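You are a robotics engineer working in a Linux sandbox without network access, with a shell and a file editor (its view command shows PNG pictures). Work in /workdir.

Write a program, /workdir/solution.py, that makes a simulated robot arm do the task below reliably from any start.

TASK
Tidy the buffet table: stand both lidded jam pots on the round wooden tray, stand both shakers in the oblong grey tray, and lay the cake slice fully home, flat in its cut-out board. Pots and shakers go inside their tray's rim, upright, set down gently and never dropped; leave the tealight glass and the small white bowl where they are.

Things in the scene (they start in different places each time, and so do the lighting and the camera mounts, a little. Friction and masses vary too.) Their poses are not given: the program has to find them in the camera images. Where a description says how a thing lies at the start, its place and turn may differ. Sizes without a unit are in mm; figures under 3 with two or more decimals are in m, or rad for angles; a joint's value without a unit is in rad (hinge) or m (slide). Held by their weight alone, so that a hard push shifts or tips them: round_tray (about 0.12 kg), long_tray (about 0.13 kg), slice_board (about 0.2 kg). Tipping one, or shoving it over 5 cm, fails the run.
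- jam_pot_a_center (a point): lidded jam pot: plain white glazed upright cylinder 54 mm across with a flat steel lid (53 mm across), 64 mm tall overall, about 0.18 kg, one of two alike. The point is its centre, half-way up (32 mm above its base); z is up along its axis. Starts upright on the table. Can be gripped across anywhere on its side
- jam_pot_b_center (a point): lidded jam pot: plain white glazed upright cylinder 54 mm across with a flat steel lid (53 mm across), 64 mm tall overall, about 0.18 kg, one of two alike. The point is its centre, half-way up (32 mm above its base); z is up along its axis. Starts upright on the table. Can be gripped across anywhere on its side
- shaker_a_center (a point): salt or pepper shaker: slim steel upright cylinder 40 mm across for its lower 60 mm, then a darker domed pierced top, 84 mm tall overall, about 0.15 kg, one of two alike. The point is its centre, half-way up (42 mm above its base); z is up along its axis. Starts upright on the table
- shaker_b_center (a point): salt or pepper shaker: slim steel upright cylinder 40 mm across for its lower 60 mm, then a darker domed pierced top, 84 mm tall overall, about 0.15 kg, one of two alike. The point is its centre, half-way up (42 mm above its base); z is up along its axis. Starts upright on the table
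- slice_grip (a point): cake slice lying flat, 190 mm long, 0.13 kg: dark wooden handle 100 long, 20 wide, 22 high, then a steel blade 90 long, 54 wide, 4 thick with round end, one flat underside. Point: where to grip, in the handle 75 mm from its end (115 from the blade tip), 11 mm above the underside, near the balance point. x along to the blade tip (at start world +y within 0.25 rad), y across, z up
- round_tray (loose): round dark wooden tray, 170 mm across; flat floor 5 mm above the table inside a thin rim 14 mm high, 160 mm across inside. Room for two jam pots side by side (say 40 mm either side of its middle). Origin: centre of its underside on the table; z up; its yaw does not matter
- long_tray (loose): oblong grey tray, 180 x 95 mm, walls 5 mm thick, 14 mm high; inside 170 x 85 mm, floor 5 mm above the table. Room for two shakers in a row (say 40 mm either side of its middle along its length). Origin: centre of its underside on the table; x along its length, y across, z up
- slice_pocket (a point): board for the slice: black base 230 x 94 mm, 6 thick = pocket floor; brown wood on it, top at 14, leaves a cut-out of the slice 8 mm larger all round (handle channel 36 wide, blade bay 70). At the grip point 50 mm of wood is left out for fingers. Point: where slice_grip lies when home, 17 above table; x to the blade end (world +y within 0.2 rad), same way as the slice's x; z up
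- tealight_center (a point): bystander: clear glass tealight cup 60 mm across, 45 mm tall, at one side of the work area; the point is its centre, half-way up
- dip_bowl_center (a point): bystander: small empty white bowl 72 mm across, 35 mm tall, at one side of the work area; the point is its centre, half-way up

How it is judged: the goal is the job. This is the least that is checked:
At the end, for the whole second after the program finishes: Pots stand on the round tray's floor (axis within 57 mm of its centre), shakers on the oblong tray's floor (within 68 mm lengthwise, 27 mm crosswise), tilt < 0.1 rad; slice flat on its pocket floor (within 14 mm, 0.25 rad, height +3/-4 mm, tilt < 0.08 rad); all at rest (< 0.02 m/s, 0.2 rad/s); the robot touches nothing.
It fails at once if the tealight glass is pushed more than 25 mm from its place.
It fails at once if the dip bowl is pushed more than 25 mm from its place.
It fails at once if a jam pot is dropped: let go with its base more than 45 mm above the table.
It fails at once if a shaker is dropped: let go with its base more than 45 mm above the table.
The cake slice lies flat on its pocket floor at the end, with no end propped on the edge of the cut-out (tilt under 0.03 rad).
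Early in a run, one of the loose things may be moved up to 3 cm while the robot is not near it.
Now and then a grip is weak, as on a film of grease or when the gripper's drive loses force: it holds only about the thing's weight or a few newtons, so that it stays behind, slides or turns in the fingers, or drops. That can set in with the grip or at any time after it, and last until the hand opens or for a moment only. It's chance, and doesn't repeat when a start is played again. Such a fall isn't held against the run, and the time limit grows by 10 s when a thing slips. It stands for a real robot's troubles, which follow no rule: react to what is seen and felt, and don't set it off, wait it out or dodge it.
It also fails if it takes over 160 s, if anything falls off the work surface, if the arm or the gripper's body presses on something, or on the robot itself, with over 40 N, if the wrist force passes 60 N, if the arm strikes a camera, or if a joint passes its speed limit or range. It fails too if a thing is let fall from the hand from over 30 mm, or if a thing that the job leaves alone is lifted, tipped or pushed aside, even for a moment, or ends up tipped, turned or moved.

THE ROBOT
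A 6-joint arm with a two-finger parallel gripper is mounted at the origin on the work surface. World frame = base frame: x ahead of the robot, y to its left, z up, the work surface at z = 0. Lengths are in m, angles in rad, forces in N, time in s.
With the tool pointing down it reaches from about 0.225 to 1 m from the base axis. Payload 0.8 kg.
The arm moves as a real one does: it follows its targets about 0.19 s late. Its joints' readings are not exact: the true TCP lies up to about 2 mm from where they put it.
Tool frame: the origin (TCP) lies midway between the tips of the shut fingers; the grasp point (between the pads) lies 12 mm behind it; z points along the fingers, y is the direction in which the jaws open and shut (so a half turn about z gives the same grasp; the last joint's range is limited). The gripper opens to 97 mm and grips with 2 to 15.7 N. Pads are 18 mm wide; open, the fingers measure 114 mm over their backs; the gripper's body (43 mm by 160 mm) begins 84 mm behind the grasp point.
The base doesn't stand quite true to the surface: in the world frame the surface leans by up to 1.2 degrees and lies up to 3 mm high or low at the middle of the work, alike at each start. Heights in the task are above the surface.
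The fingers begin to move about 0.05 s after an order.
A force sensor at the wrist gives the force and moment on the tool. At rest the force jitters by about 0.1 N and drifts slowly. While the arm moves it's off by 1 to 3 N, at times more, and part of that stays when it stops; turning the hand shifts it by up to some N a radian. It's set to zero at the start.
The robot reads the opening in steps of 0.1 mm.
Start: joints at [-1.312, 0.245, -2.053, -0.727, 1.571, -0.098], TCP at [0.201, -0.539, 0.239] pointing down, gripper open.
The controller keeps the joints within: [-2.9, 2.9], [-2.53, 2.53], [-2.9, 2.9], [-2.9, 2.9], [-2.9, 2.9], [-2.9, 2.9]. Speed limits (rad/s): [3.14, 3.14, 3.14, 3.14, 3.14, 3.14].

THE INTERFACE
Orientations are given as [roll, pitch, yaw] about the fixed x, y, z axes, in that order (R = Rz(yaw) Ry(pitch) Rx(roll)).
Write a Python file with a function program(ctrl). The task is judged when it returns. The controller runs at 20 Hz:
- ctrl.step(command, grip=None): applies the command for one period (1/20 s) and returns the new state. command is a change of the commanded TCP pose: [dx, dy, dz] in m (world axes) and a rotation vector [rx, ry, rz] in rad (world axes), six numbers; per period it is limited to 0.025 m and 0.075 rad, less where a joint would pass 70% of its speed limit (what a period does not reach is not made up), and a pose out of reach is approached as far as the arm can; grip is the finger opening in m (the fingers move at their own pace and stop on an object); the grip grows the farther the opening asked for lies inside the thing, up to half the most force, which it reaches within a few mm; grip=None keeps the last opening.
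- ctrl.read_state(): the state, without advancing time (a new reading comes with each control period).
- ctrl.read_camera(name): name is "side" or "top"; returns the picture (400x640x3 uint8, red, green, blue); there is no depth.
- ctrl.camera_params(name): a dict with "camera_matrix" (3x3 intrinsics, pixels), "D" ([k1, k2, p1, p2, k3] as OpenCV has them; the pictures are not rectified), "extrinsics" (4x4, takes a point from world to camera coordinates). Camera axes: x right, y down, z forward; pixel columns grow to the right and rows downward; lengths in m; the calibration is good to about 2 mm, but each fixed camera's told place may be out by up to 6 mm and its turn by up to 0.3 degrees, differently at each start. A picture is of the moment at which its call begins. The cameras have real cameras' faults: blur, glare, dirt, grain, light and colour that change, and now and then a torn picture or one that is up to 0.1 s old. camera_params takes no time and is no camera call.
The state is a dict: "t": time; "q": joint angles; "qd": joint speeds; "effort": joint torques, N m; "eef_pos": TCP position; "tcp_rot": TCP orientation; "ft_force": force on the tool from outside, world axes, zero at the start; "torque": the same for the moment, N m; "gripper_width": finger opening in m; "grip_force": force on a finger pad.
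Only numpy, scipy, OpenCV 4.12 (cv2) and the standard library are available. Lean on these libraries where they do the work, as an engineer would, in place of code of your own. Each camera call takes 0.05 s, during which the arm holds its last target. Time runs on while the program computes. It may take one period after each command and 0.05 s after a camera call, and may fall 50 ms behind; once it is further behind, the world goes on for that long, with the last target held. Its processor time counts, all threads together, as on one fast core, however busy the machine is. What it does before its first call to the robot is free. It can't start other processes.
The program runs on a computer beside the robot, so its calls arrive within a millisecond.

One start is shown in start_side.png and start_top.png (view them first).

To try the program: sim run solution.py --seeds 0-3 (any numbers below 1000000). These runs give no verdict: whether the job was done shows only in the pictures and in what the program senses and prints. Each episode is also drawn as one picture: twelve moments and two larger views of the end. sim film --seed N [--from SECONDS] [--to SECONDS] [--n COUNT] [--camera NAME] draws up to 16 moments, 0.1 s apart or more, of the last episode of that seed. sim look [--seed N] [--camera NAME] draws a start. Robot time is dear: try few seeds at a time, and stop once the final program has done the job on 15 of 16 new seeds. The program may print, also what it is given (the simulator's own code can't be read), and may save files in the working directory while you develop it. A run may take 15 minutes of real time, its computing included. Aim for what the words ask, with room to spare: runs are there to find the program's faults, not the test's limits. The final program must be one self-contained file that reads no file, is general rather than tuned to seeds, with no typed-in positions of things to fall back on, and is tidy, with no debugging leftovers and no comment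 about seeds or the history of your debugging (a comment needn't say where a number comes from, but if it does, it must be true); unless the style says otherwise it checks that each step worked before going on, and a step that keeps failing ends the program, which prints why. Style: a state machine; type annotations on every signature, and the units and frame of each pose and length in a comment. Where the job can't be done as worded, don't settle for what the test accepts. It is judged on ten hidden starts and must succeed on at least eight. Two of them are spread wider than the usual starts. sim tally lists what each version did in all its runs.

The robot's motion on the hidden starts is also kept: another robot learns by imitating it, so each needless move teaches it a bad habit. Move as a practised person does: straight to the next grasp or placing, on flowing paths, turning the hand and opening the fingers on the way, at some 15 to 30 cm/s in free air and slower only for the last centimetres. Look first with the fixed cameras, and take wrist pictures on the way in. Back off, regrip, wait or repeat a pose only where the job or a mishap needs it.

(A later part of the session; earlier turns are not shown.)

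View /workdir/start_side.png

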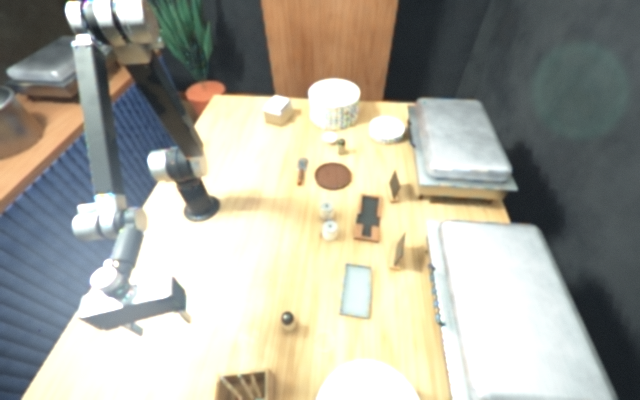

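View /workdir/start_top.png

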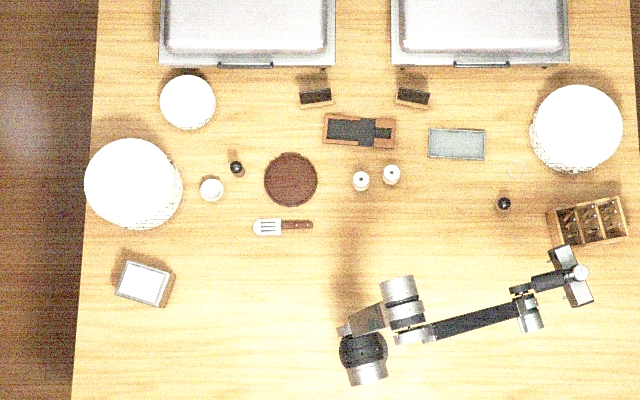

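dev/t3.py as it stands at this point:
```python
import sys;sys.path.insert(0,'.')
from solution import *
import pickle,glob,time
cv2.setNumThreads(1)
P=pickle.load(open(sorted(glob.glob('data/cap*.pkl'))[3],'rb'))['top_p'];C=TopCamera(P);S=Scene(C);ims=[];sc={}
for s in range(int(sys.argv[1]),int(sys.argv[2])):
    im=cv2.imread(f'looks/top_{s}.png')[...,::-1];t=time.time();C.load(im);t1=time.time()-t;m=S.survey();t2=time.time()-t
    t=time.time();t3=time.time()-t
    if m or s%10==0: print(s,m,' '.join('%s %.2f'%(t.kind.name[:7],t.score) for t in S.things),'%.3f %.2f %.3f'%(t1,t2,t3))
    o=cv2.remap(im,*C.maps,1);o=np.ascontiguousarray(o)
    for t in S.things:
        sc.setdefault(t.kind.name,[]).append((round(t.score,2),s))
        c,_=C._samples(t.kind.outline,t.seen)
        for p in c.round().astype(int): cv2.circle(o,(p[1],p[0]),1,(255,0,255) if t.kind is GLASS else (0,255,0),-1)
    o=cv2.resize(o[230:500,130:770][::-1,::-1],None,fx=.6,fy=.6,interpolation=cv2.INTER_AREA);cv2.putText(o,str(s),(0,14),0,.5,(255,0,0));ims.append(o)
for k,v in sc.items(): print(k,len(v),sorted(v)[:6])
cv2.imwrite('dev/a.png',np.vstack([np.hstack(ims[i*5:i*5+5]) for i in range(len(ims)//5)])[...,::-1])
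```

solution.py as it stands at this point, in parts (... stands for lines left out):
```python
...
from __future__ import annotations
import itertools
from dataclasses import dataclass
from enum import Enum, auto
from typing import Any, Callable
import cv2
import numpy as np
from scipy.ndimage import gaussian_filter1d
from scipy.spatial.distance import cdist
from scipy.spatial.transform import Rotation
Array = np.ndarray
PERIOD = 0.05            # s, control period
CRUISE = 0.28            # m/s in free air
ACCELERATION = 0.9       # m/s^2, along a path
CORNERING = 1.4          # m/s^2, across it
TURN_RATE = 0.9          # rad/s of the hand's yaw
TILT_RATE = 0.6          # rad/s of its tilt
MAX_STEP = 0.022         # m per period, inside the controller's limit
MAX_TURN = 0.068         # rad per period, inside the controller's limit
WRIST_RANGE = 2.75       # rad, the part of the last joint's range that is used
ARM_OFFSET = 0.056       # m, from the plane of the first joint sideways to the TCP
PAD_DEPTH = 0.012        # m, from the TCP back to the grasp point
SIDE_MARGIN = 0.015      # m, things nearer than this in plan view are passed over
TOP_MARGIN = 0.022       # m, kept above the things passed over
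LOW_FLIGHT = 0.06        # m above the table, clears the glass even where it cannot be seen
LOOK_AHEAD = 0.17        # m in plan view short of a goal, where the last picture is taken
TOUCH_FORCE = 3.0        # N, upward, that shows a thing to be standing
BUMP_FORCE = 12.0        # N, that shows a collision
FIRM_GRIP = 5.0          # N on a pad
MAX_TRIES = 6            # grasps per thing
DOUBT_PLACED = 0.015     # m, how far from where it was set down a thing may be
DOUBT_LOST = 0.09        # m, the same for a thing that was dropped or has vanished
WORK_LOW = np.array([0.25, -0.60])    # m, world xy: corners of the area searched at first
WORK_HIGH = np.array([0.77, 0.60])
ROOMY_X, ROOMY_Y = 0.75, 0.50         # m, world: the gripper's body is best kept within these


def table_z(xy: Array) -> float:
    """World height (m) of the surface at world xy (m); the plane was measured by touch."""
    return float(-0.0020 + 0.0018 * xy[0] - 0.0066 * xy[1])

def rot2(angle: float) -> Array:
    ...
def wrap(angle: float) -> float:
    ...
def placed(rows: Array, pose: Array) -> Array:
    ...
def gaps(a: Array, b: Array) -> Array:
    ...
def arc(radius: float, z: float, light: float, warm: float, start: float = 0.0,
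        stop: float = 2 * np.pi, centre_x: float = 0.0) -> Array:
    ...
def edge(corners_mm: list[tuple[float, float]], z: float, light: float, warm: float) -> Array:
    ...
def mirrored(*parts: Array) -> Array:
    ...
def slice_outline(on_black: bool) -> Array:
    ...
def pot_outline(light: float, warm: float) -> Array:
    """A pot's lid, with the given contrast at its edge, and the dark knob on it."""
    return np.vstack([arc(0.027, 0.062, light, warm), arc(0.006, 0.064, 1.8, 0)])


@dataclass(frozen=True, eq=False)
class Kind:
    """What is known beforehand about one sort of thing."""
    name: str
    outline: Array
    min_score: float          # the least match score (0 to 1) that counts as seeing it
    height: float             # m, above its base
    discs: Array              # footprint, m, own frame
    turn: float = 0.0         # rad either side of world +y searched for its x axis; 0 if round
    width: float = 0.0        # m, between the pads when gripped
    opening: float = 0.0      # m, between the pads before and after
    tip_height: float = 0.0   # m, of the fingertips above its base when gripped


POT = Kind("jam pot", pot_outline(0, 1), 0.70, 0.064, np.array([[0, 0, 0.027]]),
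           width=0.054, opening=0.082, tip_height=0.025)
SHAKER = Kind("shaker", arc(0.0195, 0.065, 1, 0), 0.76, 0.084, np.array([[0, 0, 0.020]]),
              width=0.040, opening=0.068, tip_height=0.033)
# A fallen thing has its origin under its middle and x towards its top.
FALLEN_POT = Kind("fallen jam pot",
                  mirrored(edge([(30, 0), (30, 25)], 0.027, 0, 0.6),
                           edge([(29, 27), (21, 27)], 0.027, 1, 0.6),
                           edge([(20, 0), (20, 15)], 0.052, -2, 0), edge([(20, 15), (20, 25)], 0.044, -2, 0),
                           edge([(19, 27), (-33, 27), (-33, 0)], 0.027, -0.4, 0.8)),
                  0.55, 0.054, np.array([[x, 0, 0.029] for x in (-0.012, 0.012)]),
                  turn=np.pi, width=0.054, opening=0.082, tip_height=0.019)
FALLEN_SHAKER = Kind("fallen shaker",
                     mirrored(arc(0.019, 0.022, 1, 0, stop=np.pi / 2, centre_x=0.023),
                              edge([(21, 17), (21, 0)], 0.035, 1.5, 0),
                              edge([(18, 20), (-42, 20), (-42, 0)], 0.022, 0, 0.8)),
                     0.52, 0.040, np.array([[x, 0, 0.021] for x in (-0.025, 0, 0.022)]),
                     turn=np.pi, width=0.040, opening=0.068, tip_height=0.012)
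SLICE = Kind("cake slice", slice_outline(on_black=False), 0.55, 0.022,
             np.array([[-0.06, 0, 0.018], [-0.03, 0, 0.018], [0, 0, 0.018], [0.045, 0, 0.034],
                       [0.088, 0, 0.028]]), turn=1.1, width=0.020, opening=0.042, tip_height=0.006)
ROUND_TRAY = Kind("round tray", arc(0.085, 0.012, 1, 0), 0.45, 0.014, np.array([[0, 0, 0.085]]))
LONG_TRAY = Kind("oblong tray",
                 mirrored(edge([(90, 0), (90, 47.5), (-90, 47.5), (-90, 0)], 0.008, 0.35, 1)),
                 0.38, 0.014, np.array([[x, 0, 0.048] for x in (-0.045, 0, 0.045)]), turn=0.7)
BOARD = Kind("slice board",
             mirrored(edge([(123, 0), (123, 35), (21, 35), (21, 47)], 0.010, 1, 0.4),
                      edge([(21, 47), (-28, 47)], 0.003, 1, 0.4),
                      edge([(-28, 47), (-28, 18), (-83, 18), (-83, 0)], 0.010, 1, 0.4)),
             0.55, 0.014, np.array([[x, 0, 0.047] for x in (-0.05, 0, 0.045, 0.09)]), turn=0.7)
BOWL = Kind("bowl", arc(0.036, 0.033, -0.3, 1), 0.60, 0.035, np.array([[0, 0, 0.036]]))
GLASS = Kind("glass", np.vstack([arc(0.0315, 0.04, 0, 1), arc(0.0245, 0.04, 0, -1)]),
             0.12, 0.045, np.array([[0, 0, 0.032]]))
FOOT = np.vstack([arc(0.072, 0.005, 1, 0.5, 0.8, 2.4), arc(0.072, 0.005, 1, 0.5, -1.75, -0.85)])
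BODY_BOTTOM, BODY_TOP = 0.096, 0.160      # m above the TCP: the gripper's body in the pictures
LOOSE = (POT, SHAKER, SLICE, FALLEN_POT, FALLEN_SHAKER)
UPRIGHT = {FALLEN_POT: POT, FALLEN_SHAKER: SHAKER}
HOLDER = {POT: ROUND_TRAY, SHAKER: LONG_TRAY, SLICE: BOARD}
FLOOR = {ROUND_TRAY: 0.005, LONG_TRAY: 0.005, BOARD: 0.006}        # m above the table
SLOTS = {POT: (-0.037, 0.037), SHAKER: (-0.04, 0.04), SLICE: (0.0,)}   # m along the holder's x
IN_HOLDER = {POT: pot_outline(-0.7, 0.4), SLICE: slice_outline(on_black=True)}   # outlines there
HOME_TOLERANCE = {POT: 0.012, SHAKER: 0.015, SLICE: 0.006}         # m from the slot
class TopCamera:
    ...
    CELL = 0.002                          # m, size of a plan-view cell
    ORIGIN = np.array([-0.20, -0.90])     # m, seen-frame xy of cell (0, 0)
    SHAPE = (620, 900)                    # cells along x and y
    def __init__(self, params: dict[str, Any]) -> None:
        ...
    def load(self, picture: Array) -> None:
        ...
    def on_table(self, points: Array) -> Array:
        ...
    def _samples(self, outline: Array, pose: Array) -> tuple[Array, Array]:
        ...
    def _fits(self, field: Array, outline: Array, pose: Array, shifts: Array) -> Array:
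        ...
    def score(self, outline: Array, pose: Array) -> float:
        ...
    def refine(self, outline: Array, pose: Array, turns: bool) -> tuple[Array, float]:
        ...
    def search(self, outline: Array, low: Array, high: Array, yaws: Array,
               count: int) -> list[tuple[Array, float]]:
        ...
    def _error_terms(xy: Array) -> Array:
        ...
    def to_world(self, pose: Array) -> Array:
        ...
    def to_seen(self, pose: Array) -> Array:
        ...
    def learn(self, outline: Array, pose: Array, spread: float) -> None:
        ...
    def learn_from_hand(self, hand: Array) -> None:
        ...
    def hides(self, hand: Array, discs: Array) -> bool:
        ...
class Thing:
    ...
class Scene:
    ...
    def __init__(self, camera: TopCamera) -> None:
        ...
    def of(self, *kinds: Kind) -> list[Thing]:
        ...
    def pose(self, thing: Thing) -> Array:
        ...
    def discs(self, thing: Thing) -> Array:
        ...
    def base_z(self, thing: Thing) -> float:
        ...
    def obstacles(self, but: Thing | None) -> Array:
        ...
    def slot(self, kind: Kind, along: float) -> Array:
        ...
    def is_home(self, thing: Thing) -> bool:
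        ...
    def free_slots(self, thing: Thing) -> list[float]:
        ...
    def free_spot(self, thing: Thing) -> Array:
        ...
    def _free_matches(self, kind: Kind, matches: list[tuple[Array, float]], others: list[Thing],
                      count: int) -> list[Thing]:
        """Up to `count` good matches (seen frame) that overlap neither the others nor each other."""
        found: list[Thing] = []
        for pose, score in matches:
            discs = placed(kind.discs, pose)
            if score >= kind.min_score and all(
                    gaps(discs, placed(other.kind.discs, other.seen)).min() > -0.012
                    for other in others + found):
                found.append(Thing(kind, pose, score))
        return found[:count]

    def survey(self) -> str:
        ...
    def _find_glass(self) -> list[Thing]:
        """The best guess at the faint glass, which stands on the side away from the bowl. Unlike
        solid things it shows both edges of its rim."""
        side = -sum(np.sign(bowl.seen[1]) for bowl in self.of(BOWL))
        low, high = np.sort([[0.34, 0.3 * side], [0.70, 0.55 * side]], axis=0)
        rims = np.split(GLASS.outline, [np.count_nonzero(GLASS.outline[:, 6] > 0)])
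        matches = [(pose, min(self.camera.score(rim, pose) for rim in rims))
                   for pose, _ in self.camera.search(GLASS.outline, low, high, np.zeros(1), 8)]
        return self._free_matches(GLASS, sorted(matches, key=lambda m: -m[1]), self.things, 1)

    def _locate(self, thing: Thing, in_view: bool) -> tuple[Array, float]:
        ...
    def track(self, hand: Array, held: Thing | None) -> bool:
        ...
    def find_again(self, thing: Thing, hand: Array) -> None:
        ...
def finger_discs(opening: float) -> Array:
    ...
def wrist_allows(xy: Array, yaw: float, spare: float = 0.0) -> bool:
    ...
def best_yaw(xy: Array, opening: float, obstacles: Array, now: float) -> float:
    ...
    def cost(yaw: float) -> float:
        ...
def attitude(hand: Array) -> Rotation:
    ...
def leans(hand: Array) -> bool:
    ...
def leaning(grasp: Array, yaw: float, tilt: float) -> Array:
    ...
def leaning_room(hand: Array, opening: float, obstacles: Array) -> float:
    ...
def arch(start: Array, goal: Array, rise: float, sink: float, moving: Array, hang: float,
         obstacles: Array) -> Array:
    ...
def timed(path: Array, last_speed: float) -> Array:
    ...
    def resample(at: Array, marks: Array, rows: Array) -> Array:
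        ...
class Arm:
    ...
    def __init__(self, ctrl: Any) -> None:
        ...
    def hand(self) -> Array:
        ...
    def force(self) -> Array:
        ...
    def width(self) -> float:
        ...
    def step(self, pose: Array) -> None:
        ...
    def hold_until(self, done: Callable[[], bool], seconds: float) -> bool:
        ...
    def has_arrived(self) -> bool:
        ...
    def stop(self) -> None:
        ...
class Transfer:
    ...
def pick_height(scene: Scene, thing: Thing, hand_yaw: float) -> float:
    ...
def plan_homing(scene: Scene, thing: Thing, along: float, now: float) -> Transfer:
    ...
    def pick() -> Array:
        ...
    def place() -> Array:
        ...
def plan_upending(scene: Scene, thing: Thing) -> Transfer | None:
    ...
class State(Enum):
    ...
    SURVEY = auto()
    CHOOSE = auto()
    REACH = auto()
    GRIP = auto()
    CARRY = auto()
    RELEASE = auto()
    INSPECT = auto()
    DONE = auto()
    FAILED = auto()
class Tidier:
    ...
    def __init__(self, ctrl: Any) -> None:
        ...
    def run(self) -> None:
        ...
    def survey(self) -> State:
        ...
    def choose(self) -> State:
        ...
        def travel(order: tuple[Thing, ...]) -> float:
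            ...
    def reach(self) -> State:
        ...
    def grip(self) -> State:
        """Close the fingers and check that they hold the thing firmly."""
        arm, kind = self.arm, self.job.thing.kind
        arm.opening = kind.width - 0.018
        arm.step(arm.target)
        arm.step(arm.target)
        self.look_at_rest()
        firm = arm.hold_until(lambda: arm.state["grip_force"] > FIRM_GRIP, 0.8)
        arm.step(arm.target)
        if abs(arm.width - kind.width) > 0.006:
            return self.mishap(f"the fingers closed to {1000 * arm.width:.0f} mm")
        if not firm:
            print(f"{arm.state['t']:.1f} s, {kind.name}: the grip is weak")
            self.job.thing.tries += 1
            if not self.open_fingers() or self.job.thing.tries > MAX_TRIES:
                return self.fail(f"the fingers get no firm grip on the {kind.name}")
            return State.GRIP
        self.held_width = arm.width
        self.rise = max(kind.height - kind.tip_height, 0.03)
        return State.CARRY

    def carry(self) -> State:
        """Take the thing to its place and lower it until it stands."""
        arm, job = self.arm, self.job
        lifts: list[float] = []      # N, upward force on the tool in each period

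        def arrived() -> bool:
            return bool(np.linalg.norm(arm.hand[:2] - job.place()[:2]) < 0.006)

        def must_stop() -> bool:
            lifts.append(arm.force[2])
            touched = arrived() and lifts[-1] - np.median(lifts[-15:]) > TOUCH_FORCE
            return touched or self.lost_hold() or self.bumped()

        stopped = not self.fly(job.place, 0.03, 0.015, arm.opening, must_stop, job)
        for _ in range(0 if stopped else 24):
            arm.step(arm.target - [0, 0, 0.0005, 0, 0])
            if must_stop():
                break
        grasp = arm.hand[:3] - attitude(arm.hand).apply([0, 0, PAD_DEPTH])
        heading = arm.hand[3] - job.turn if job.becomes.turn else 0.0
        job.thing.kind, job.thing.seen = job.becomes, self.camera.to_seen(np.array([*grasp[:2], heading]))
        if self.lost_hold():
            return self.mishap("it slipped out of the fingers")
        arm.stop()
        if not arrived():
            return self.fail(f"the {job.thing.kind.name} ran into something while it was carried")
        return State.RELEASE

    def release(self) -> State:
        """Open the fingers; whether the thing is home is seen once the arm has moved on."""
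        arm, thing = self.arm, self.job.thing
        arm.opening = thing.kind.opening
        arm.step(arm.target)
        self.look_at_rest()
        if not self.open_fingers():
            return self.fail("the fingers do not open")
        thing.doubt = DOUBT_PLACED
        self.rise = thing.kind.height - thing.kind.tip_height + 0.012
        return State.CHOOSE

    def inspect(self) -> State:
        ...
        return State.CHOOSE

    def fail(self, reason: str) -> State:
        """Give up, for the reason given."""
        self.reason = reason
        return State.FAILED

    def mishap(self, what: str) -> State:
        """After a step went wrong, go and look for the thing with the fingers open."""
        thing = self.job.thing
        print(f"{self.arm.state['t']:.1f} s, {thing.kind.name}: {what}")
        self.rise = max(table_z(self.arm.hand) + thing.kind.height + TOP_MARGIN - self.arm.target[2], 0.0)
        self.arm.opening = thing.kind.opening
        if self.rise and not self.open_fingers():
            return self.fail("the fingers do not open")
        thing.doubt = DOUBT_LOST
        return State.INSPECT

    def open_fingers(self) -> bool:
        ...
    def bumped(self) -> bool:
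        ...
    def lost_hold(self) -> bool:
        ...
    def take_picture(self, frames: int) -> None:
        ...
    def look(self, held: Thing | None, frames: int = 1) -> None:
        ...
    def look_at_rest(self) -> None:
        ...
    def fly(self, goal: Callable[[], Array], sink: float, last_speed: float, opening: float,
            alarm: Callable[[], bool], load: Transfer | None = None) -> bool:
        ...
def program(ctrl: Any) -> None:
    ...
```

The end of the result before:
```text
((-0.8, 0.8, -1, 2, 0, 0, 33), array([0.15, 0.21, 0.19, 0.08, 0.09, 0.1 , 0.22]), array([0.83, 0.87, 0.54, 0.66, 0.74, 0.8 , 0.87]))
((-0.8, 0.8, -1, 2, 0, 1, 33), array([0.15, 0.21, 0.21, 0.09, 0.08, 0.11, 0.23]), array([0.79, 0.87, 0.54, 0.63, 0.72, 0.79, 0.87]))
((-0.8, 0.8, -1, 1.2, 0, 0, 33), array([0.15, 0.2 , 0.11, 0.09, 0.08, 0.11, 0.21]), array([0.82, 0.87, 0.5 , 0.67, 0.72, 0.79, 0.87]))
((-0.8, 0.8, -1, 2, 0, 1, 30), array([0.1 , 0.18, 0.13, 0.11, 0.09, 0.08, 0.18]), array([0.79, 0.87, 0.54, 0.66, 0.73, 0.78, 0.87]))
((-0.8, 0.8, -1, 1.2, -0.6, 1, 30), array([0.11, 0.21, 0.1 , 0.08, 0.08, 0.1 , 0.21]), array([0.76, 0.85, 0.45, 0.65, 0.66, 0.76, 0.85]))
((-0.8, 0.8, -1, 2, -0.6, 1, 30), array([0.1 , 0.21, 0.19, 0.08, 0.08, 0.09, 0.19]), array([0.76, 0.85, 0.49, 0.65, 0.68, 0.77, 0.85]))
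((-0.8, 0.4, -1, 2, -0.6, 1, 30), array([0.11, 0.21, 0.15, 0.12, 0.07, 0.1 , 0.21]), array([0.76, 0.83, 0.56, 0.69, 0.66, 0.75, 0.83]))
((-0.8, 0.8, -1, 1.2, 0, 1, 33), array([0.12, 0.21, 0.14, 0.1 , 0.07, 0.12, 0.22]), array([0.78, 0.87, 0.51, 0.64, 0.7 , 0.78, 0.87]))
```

```bash
cd /workdir; python3 - <<'E'
s=open('solution.py').read()
def rep(a,b):
    global s
    assert a in s,a
    s=s.replace(a,b)
a=s.index("                  mirrored(edge([(30, 0), (30, 25)]");b=s.index(", 0.054, np.array([[x, 0, 0.029]")
s=s[:a]+'''                  mirrored(edge([(33, 0), (33, 24)], 0.035, 0, 2),
                           edge([(29, 26), (21, 26)], 0.027, 0, 0.3),
                           edge([(20, 0), (20, 15)], 0.052, -1, 0),
                           edge([(20, 15), (20, 25)], 0.044, -1, 0),
                           edge([(19, 27), (-33, 27), (-33, 0)], 0.027, -0.8, 0.8)),
                  0.50'''+s[b:]
rep(".min() > -0.012\n",".min() > -0.016\n")
rep("np.array([0.77, 0.60])\n","np.array([0.75, 0.60])\nSIDE_STRIP = np.array([[0.34, 0.30], [0.70, 0.55]])   # m, world x and |y|: searched for the glass\n")
rep("np.sort([[0.34, 0.3 * side], [0.70, 0.55 * side]], axis=0)","np.sort(SIDE_STRIP * [1, side], axis=0)")
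rep("corners of the area searched at first","corners of the area that is searched")
a=s.index("        grasp = arm.hand[:3] - attitude");b=s.index("    def release(self)")
s=s[:a]+'''        if not self.lost_hold():
            arm.stop()
            if not arrived():
                return self.retry(State.CARRY, "it ran into something on the way")
        grasp = arm.hand[:3] - attitude(arm.hand).apply([0, 0, PAD_DEPTH])
        heading = arm.hand[3] - job.turn if job.becomes.turn else 0.0
        job.thing.kind, job.thing.seen = job.becomes, self.camera.to_seen(np.array([*grasp[:2], heading]))
        return self.mishap("it slipped out of the fingers") if self.lost_hold() else State.RELEASE

'''+s[b:]
a=s.index("        if not firm:\n");b=s.index("        self.held_width = arm.width")
s=s[:a]+'''        if not firm:
            self.open_fingers()
            return self.retry(State.GRIP, "the grip is weak")
'''+s[b:]
rep('''    def mishap(self''','''    def report(self, what: str) -> None:
        """Print what went wrong with the thing being moved."""
        print(f"{self.arm.state['t']:.1f} s, {self.job.thing.kind.name}: {what}")

    def retry(self, state: State, what: str) -> State:
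        """Do a step that went wrong once more, unless the thing's tries are used up."""
        self.report(what)
        self.job.thing.tries += 1
        return state if self.job.thing.tries <= MAX_TRIES else self.fail(f"{what}, time after time")

    def mishap(self''')
rep('''        print(f"{self.arm.state['t']:.1f} s, {thing.kind.name}: {what}")\n''','''        self.report(what)\n''')
rep("# grasps per thing","# per thing")
open('solution.py','w').write(s)
E
for s in $(seq 60 159); do f=$(sim look --seed $s --camera top | sed 's/picture: //'); mv $f looks/top_$s.png; done
python3 dev/t3.py 60 110; cp dev/a.png dev/c.png;  python3 dev/t3.py 110 160
```

View /workdir/dev/c.png

View /workdir/dev/a.png

```text
60  round t 0.94 slice b 0.96 oblong  0.92 cake sl 0.94 bowl 0.95 jam pot 0.98 jam pot 0.98 shaker 0.98 shaker 0.98 glass 0.57 0.034 0.64 0.000
70  round t 0.96 slice b 0.95 oblong  0.93 cake sl 0.92 bowl 0.93 jam pot 0.97 jam pot 0.97 shaker 0.98 shaker 0.98 glass 0.49 0.016 0.62 0.000
80  round t 0.92 slice b 0.93 oblong  0.88 cake sl 0.84 bowl 0.93 jam pot 0.98 jam pot 0.98 shaker 0.98 shaker 0.98 glass 0.50 0.019 0.63 0.000
88 shaker round t 0.63 slice b 0.80 oblong  0.85 cake sl 0.87 bowl 0.91 jam pot 0.95 jam pot 0.95 0.018 0.61 0.000
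89 shaker round t 0.86 slice b 0.96 oblong  0.85 cake sl 0.93 bowl 0.62 jam pot 0.98 jam pot 0.75 0.020 0.61 0.000
90  round t 0.95 slice b 0.95 oblong  0.86 cake sl 0.84 bowl 0.96 jam pot 0.98 jam pot 0.97 shaker 0.97 shaker 0.97 glass 0.45 0.016 0.62 0.000
100  round t 0.92 slice b 0.94 oblong  0.78 cake sl 0.88 bowl 0.93 jam pot 0.95 jam pot 0.95 shaker 0.98 shaker 0.98 glass 0.42 0.015 0.62 0.000
round tray 50 [(0.63, 88), (0.79, 61), (0.81, 65), (0.82, 72), (0.86, 89), (0.87, 69)]
slice board 50 [(0.8, 88), (0.85, 82), (0.9, 65), (0.9, 105), (0.9, 108), (0.91, 72)]
oblong tray 50 [(0.73, 65), (0.75, 87), (0.77, 69), (0.78, 100), (0.79, 107), (0.8, 62)]
cake slice 50 [(0.72, 79), (0.74, 65), (0.77, 83), (0.83, 69), (0.83, 82), (0.84, 80)]
bowl 50 [(0.62, 89), (0.68, 87), (0.79, 62), (0.79, 74), (0.79, 76), (0.8, 65)]
jam pot 100 [(0.75, 89), (0.88, 87), (0.9, 76), (0.91, 65), (0.91, 76), (0.91, 87)]
shaker 96 [(0.89, 68), (0.94, 97), (0.95, 76), (0.95, 76), (0.95, 97), (0.96, 65)]
glass 48 [(0.15, 105), (0.19, 78), (0.22, 65), (0.23, 86), (0.25, 76), (0.28, 87)]
110  round t 0.94 slice b 0.95 oblong  0.91 cake sl 0.89 bowl 0.96 jam pot 0.98 jam pot 0.95 shaker 0.98 shaker 0.98 glass 0.22 0.025 0.63 0.000
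120  round t 0.91 slice b 0.93 oblong  0.73 cake sl 0.89 bowl 0.90 jam pot 0.93 jam pot 0.93 shaker 0.97 shaker 0.97 glass 0.28 0.013 0.57 0.000
130  round t 0.90 slice b 0.96 oblong  0.84 cake sl 0.95 bowl 0.96 jam pot 0.98 jam pot 0.98 shaker 0.98 shaker 0.96 glass 0.44 0.019 0.61 0.000
140  round t 0.93 slice b 0.95 oblong  0.90 cake sl 0.89 bowl 0.96 jam pot 0.98 jam pot 0.98 shaker 0.98 shaker 0.98 glass 0.47 0.016 0.61 0.000
150  round t 0.87 slice b 0.95 oblong  0.82 cake sl 0.84 bowl 0.70 jam pot 0.97 jam pot 0.97 shaker 0.98 shaker 0.97 glass 0.39 0.016 0.63 0.000
round tray 50 [(0.68, 122), (0.76, 123), (0.83, 126), (0.86, 139), (0.86, 145), (0.87, 150)]
slice board 50 [(0.86, 148), (0.88, 115), (0.88, 123), (0.88, 155), (0.91, 117), (0.92, 134)]
oblong tray 50 [(0.73, 120), (0.74, 112), (0.74, 118), (0.77, 123), (0.77, 128), (0.77, 129)]
cake slice 50 [(0.79, 155), (0.81, 117), (0.83, 115), (0.83, 136), (0.84, 123), (0.84, 149)]
bowl 50 [(0.7, 150), (0.79, 125), (0.79, 134), (0.8, 123), (0.82, 115), (0.86, 155)]
jam pot 100 [(0.74, 123), (0.78, 144), (0.84, 123), (0.89, 134), (0.89, 144), (0.9, 115)]
shaker 100 [(0.92, 151), (0.95, 115), (0.95, 115), (0.95, 134), (0.96, 123), (0.96, 125)]
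glass 50 [(0.19, 116), (0.2, 134), (0.22, 110), (0.26, 132), (0.28, 115), (0.28, 120)]
```

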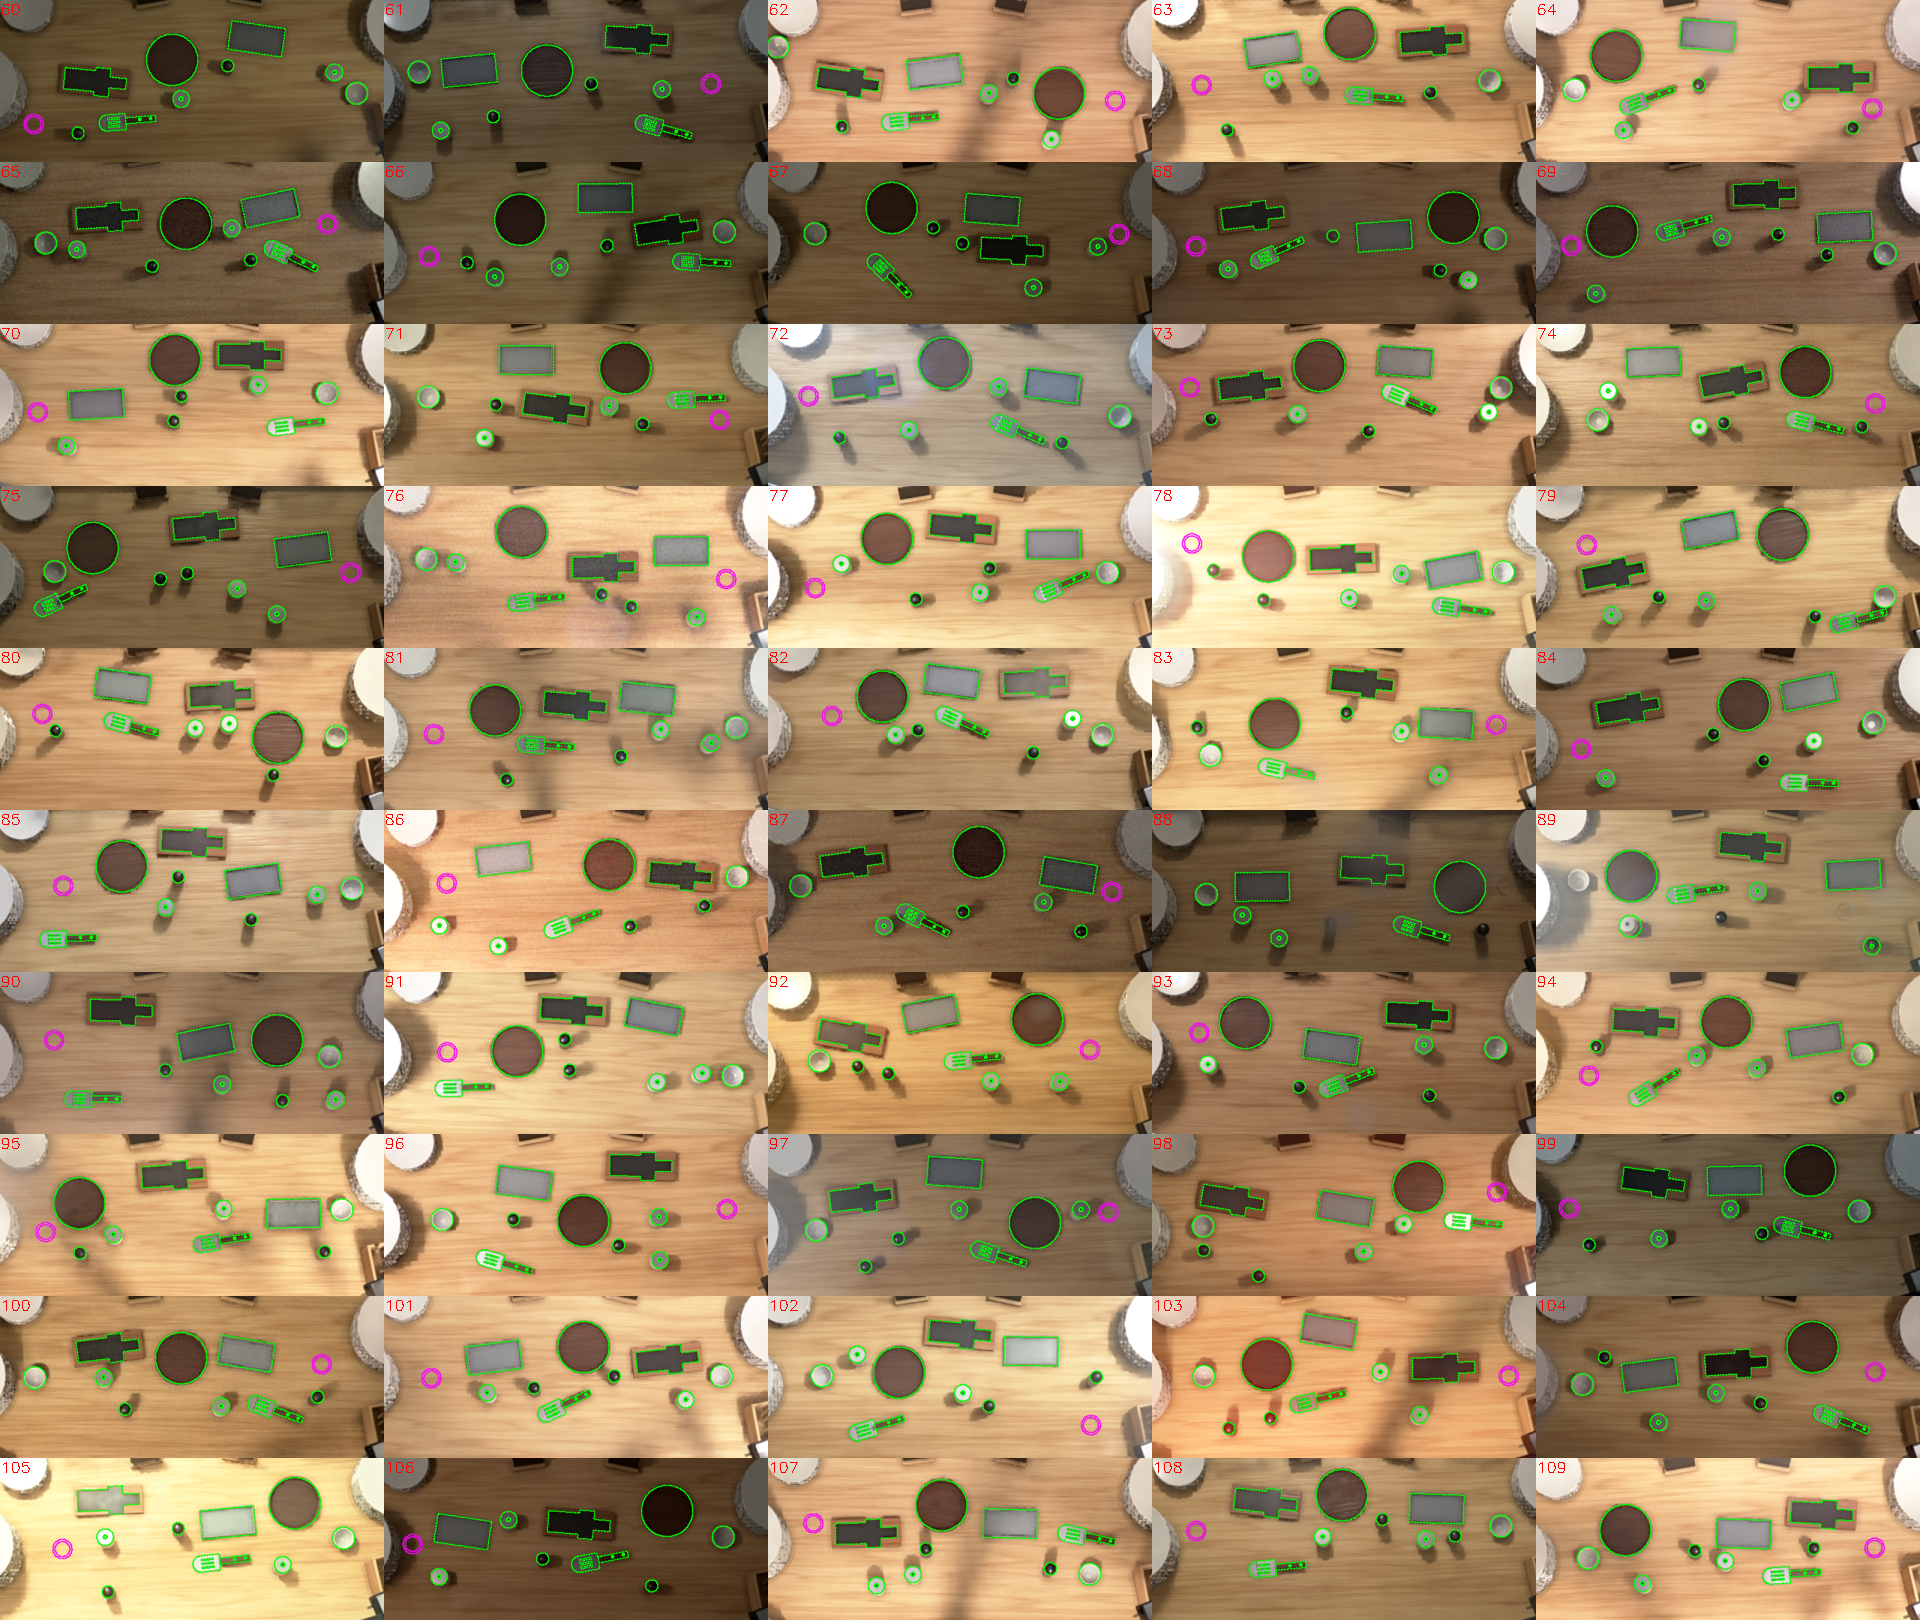

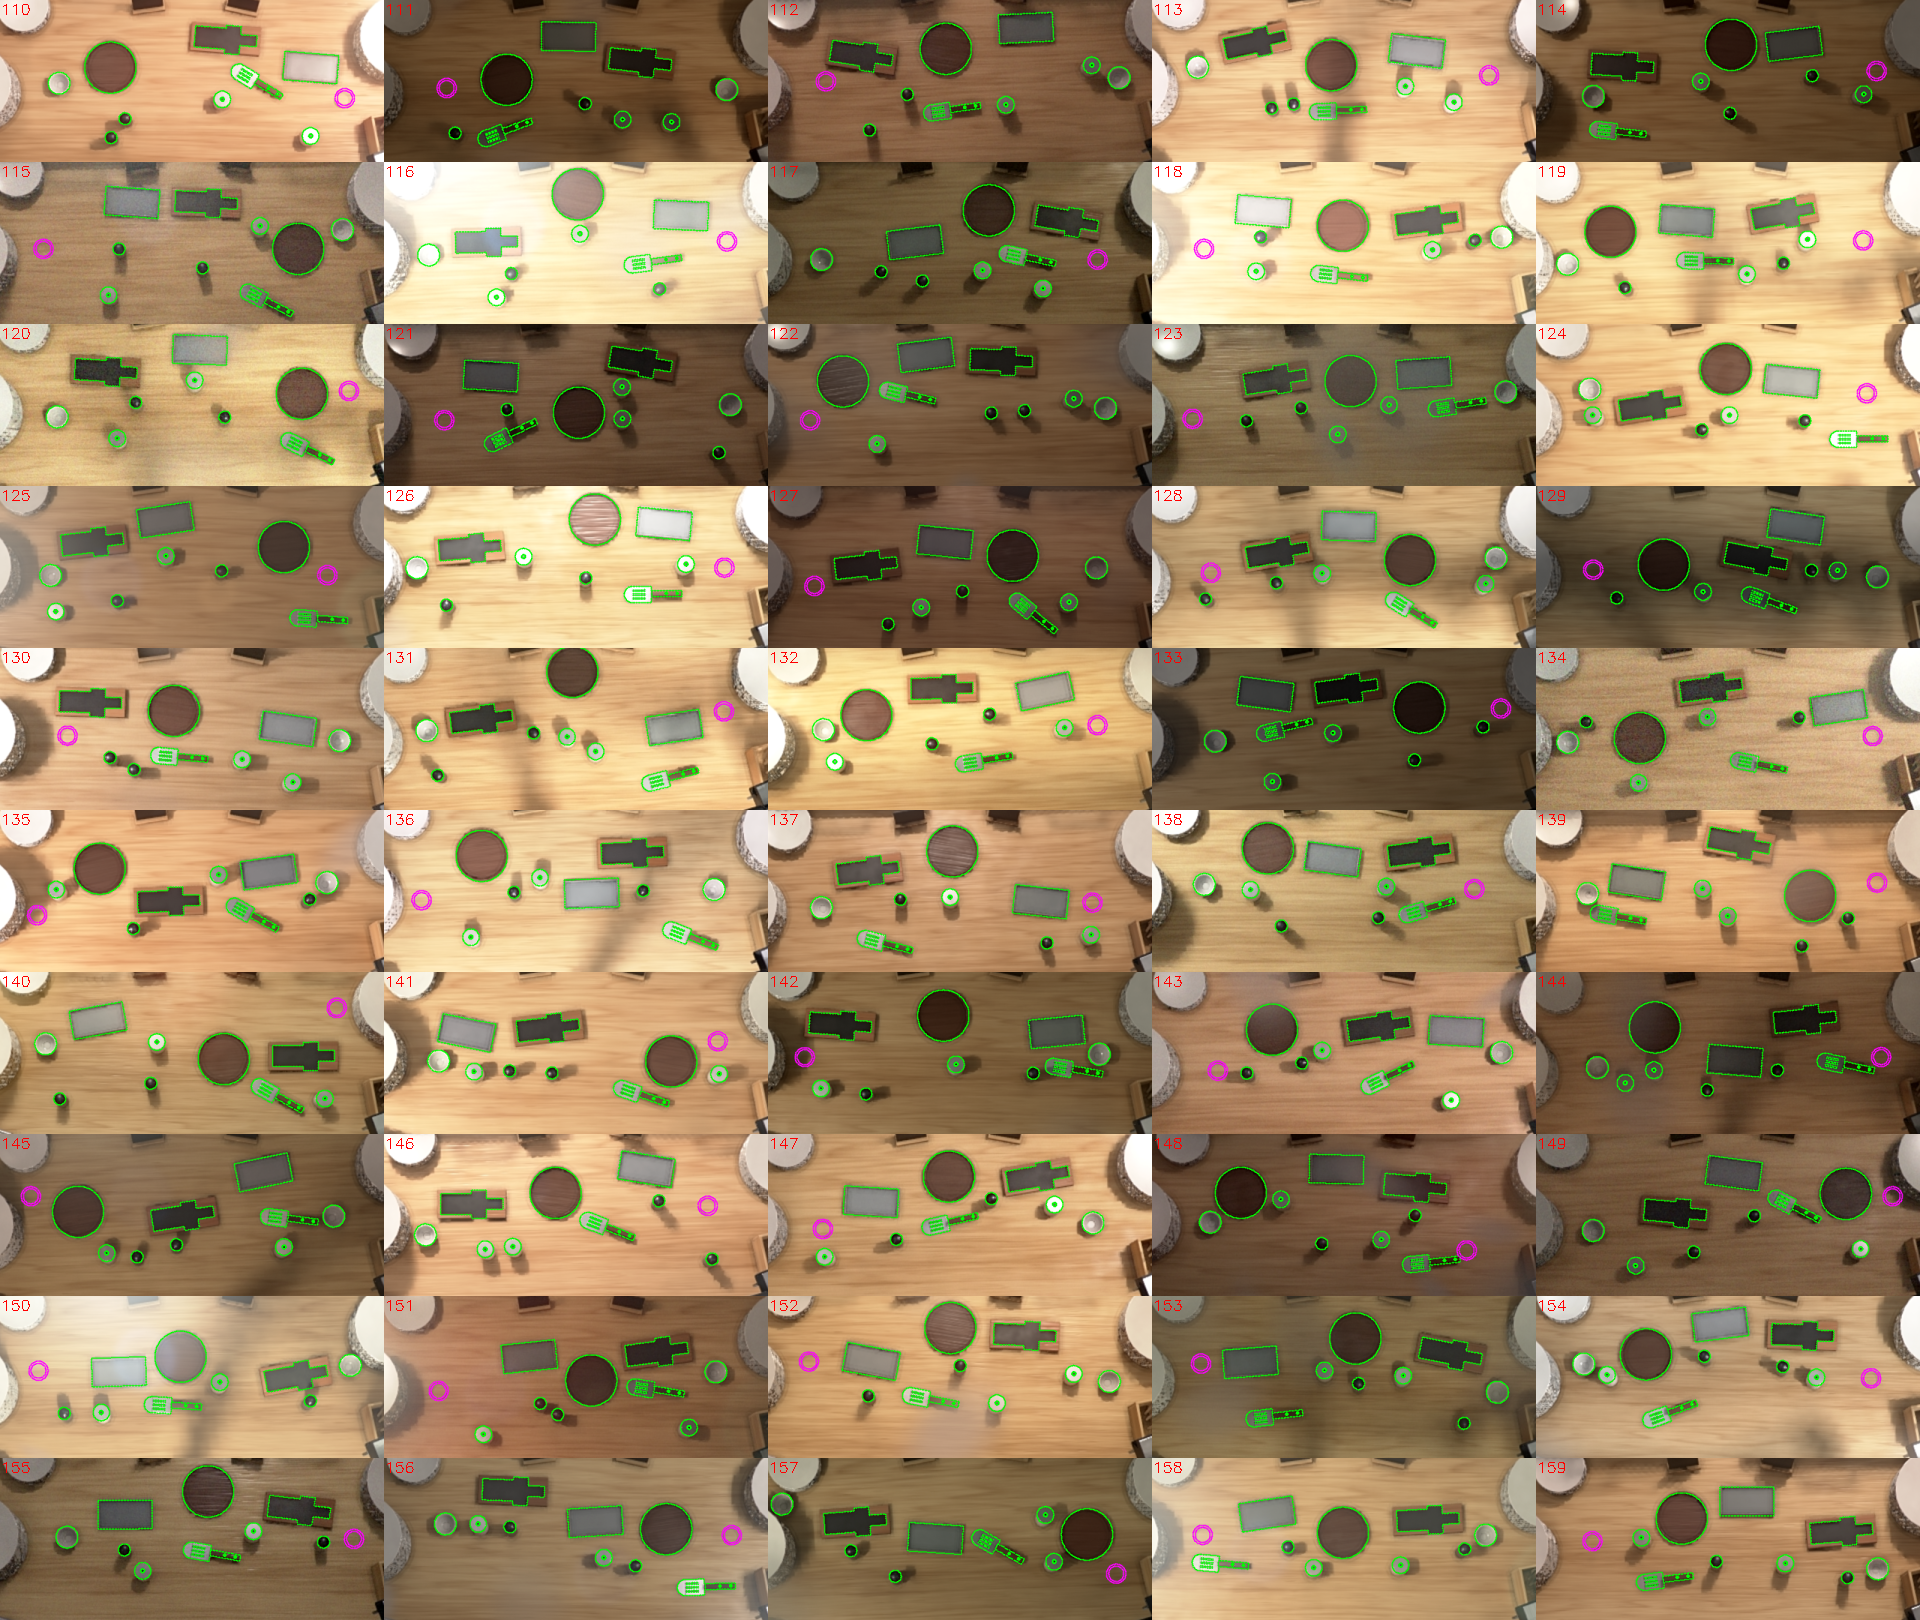

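```bash
cd /workdir; cat > dev/t14.py <<'E'
import sys;sys.path.insert(0,'.')
from solution import *
import pickle,glob
np.set_printoptions(precision=3,suppress=True,linewidth=200)
P=pickle.load(open(sorted(glob.glob('data/cap*.pkl'))[3],'rb'))['top_p'];C=TopCamera(P);r=[]
for s in (88,89,0):
    p=cv2.imread(f'looks/top_{s}.png')[...,::-1];C.load(p)
    for k in (POT,SHAKER,BOWL): print(s,k.name,[(m[0][:2],round(m[1],2)) for m in C.search(k.outline,WORK_LOW,WORK_HIGH,np.zeros(1),8)][:5])
    r.append(cv2.normalize(cv2.resize(p[120:260,160:560],None,fx=4,fy=4,interpolation=2),None,0,255,cv2.NORM_MINMAX))
cv2.imwrite('dev/a.png',np.vstack(r[:2])[...,::-1])
E
python3 dev/t14.py
```

View /workdir/dev/a.png

```text
88 jam pot [(array([0.363, 0.211]), 0.95), (array([0.438, 0.33 ]), 0.95), (array([ 0.378, -0.447]), 0.73), (array([ 0.406, -0.189]), 0.67), (array([ 0.361, -0.319]), 0.63)]
88 shaker [(array([ 0.391, -0.451]), 0.97), (array([ 0.378, -0.259]), 0.72), (array([ 0.361, -0.32 ]), 0.72), (array([ 0.365, -0.442]), 0.62), (array([0.34 , 0.052]), 0.61)]
88 bowl [(array([0.512, 0.452]), 0.91), (array([ 0.408, -0.199]), 0.56), (array([0.431, 0.332]), 0.54), (array([ 0.403, -0.216]), 0.53), (array([0.357, 0.208]), 0.49)]
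89 jam pot [(array([ 0.516, -0.097]), 0.97), (array([0.41 , 0.328]), 0.97), (array([ 0.336, -0.466]), 0.75), (array([0.42 , 0.017]), 0.7), (array([0.503, 0.165]), 0.64)]
89 shaker [(array([0.43 , 0.023]), 0.97), (array([ 0.347, -0.47 ]), 0.96), (array([0.521, 0.03 ]), 0.72), (array([ 0.655, -0.157]), 0.66), (array([0.715, 0.45 ]), 0.57)]
89 bowl [(array([ 0.454, -0.384]), 0.63), (array([0.407, 0.321]), 0.62), (array([ 0.512, -0.104]), 0.61), (array([ 0.524, -0.088]), 0.59), (array([0.512, 0.145]), 0.55)]
0 jam pot [(array([ 0.476, -0.046]), 0.98), (array([0.43 , 0.075]), 0.95), (array([ 0.475, -0.214]), 0.71), (array([ 0.557, -0.359]), 0.68), (array([ 0.537, -0.386]), 0.66)]
0 shaker [(array([ 0.487, -0.212]), 0.98), (array([0.448, 0.278]), 0.84), (array([ 0.481, -0.476]), 0.72), (array([0.549, 0.045]), 0.71), (array([ 0.518, -0.423]), 0.59)]
0 bowl [(array([ 0.571, -0.511]), 0.94), (array([0.579, 0.522]), 0.64), (array([ 0.474, -0.053]), 0.62), (array([0.43 , 0.066]), 0.61), (array([0.432, 0.087]), 0.6)]
```

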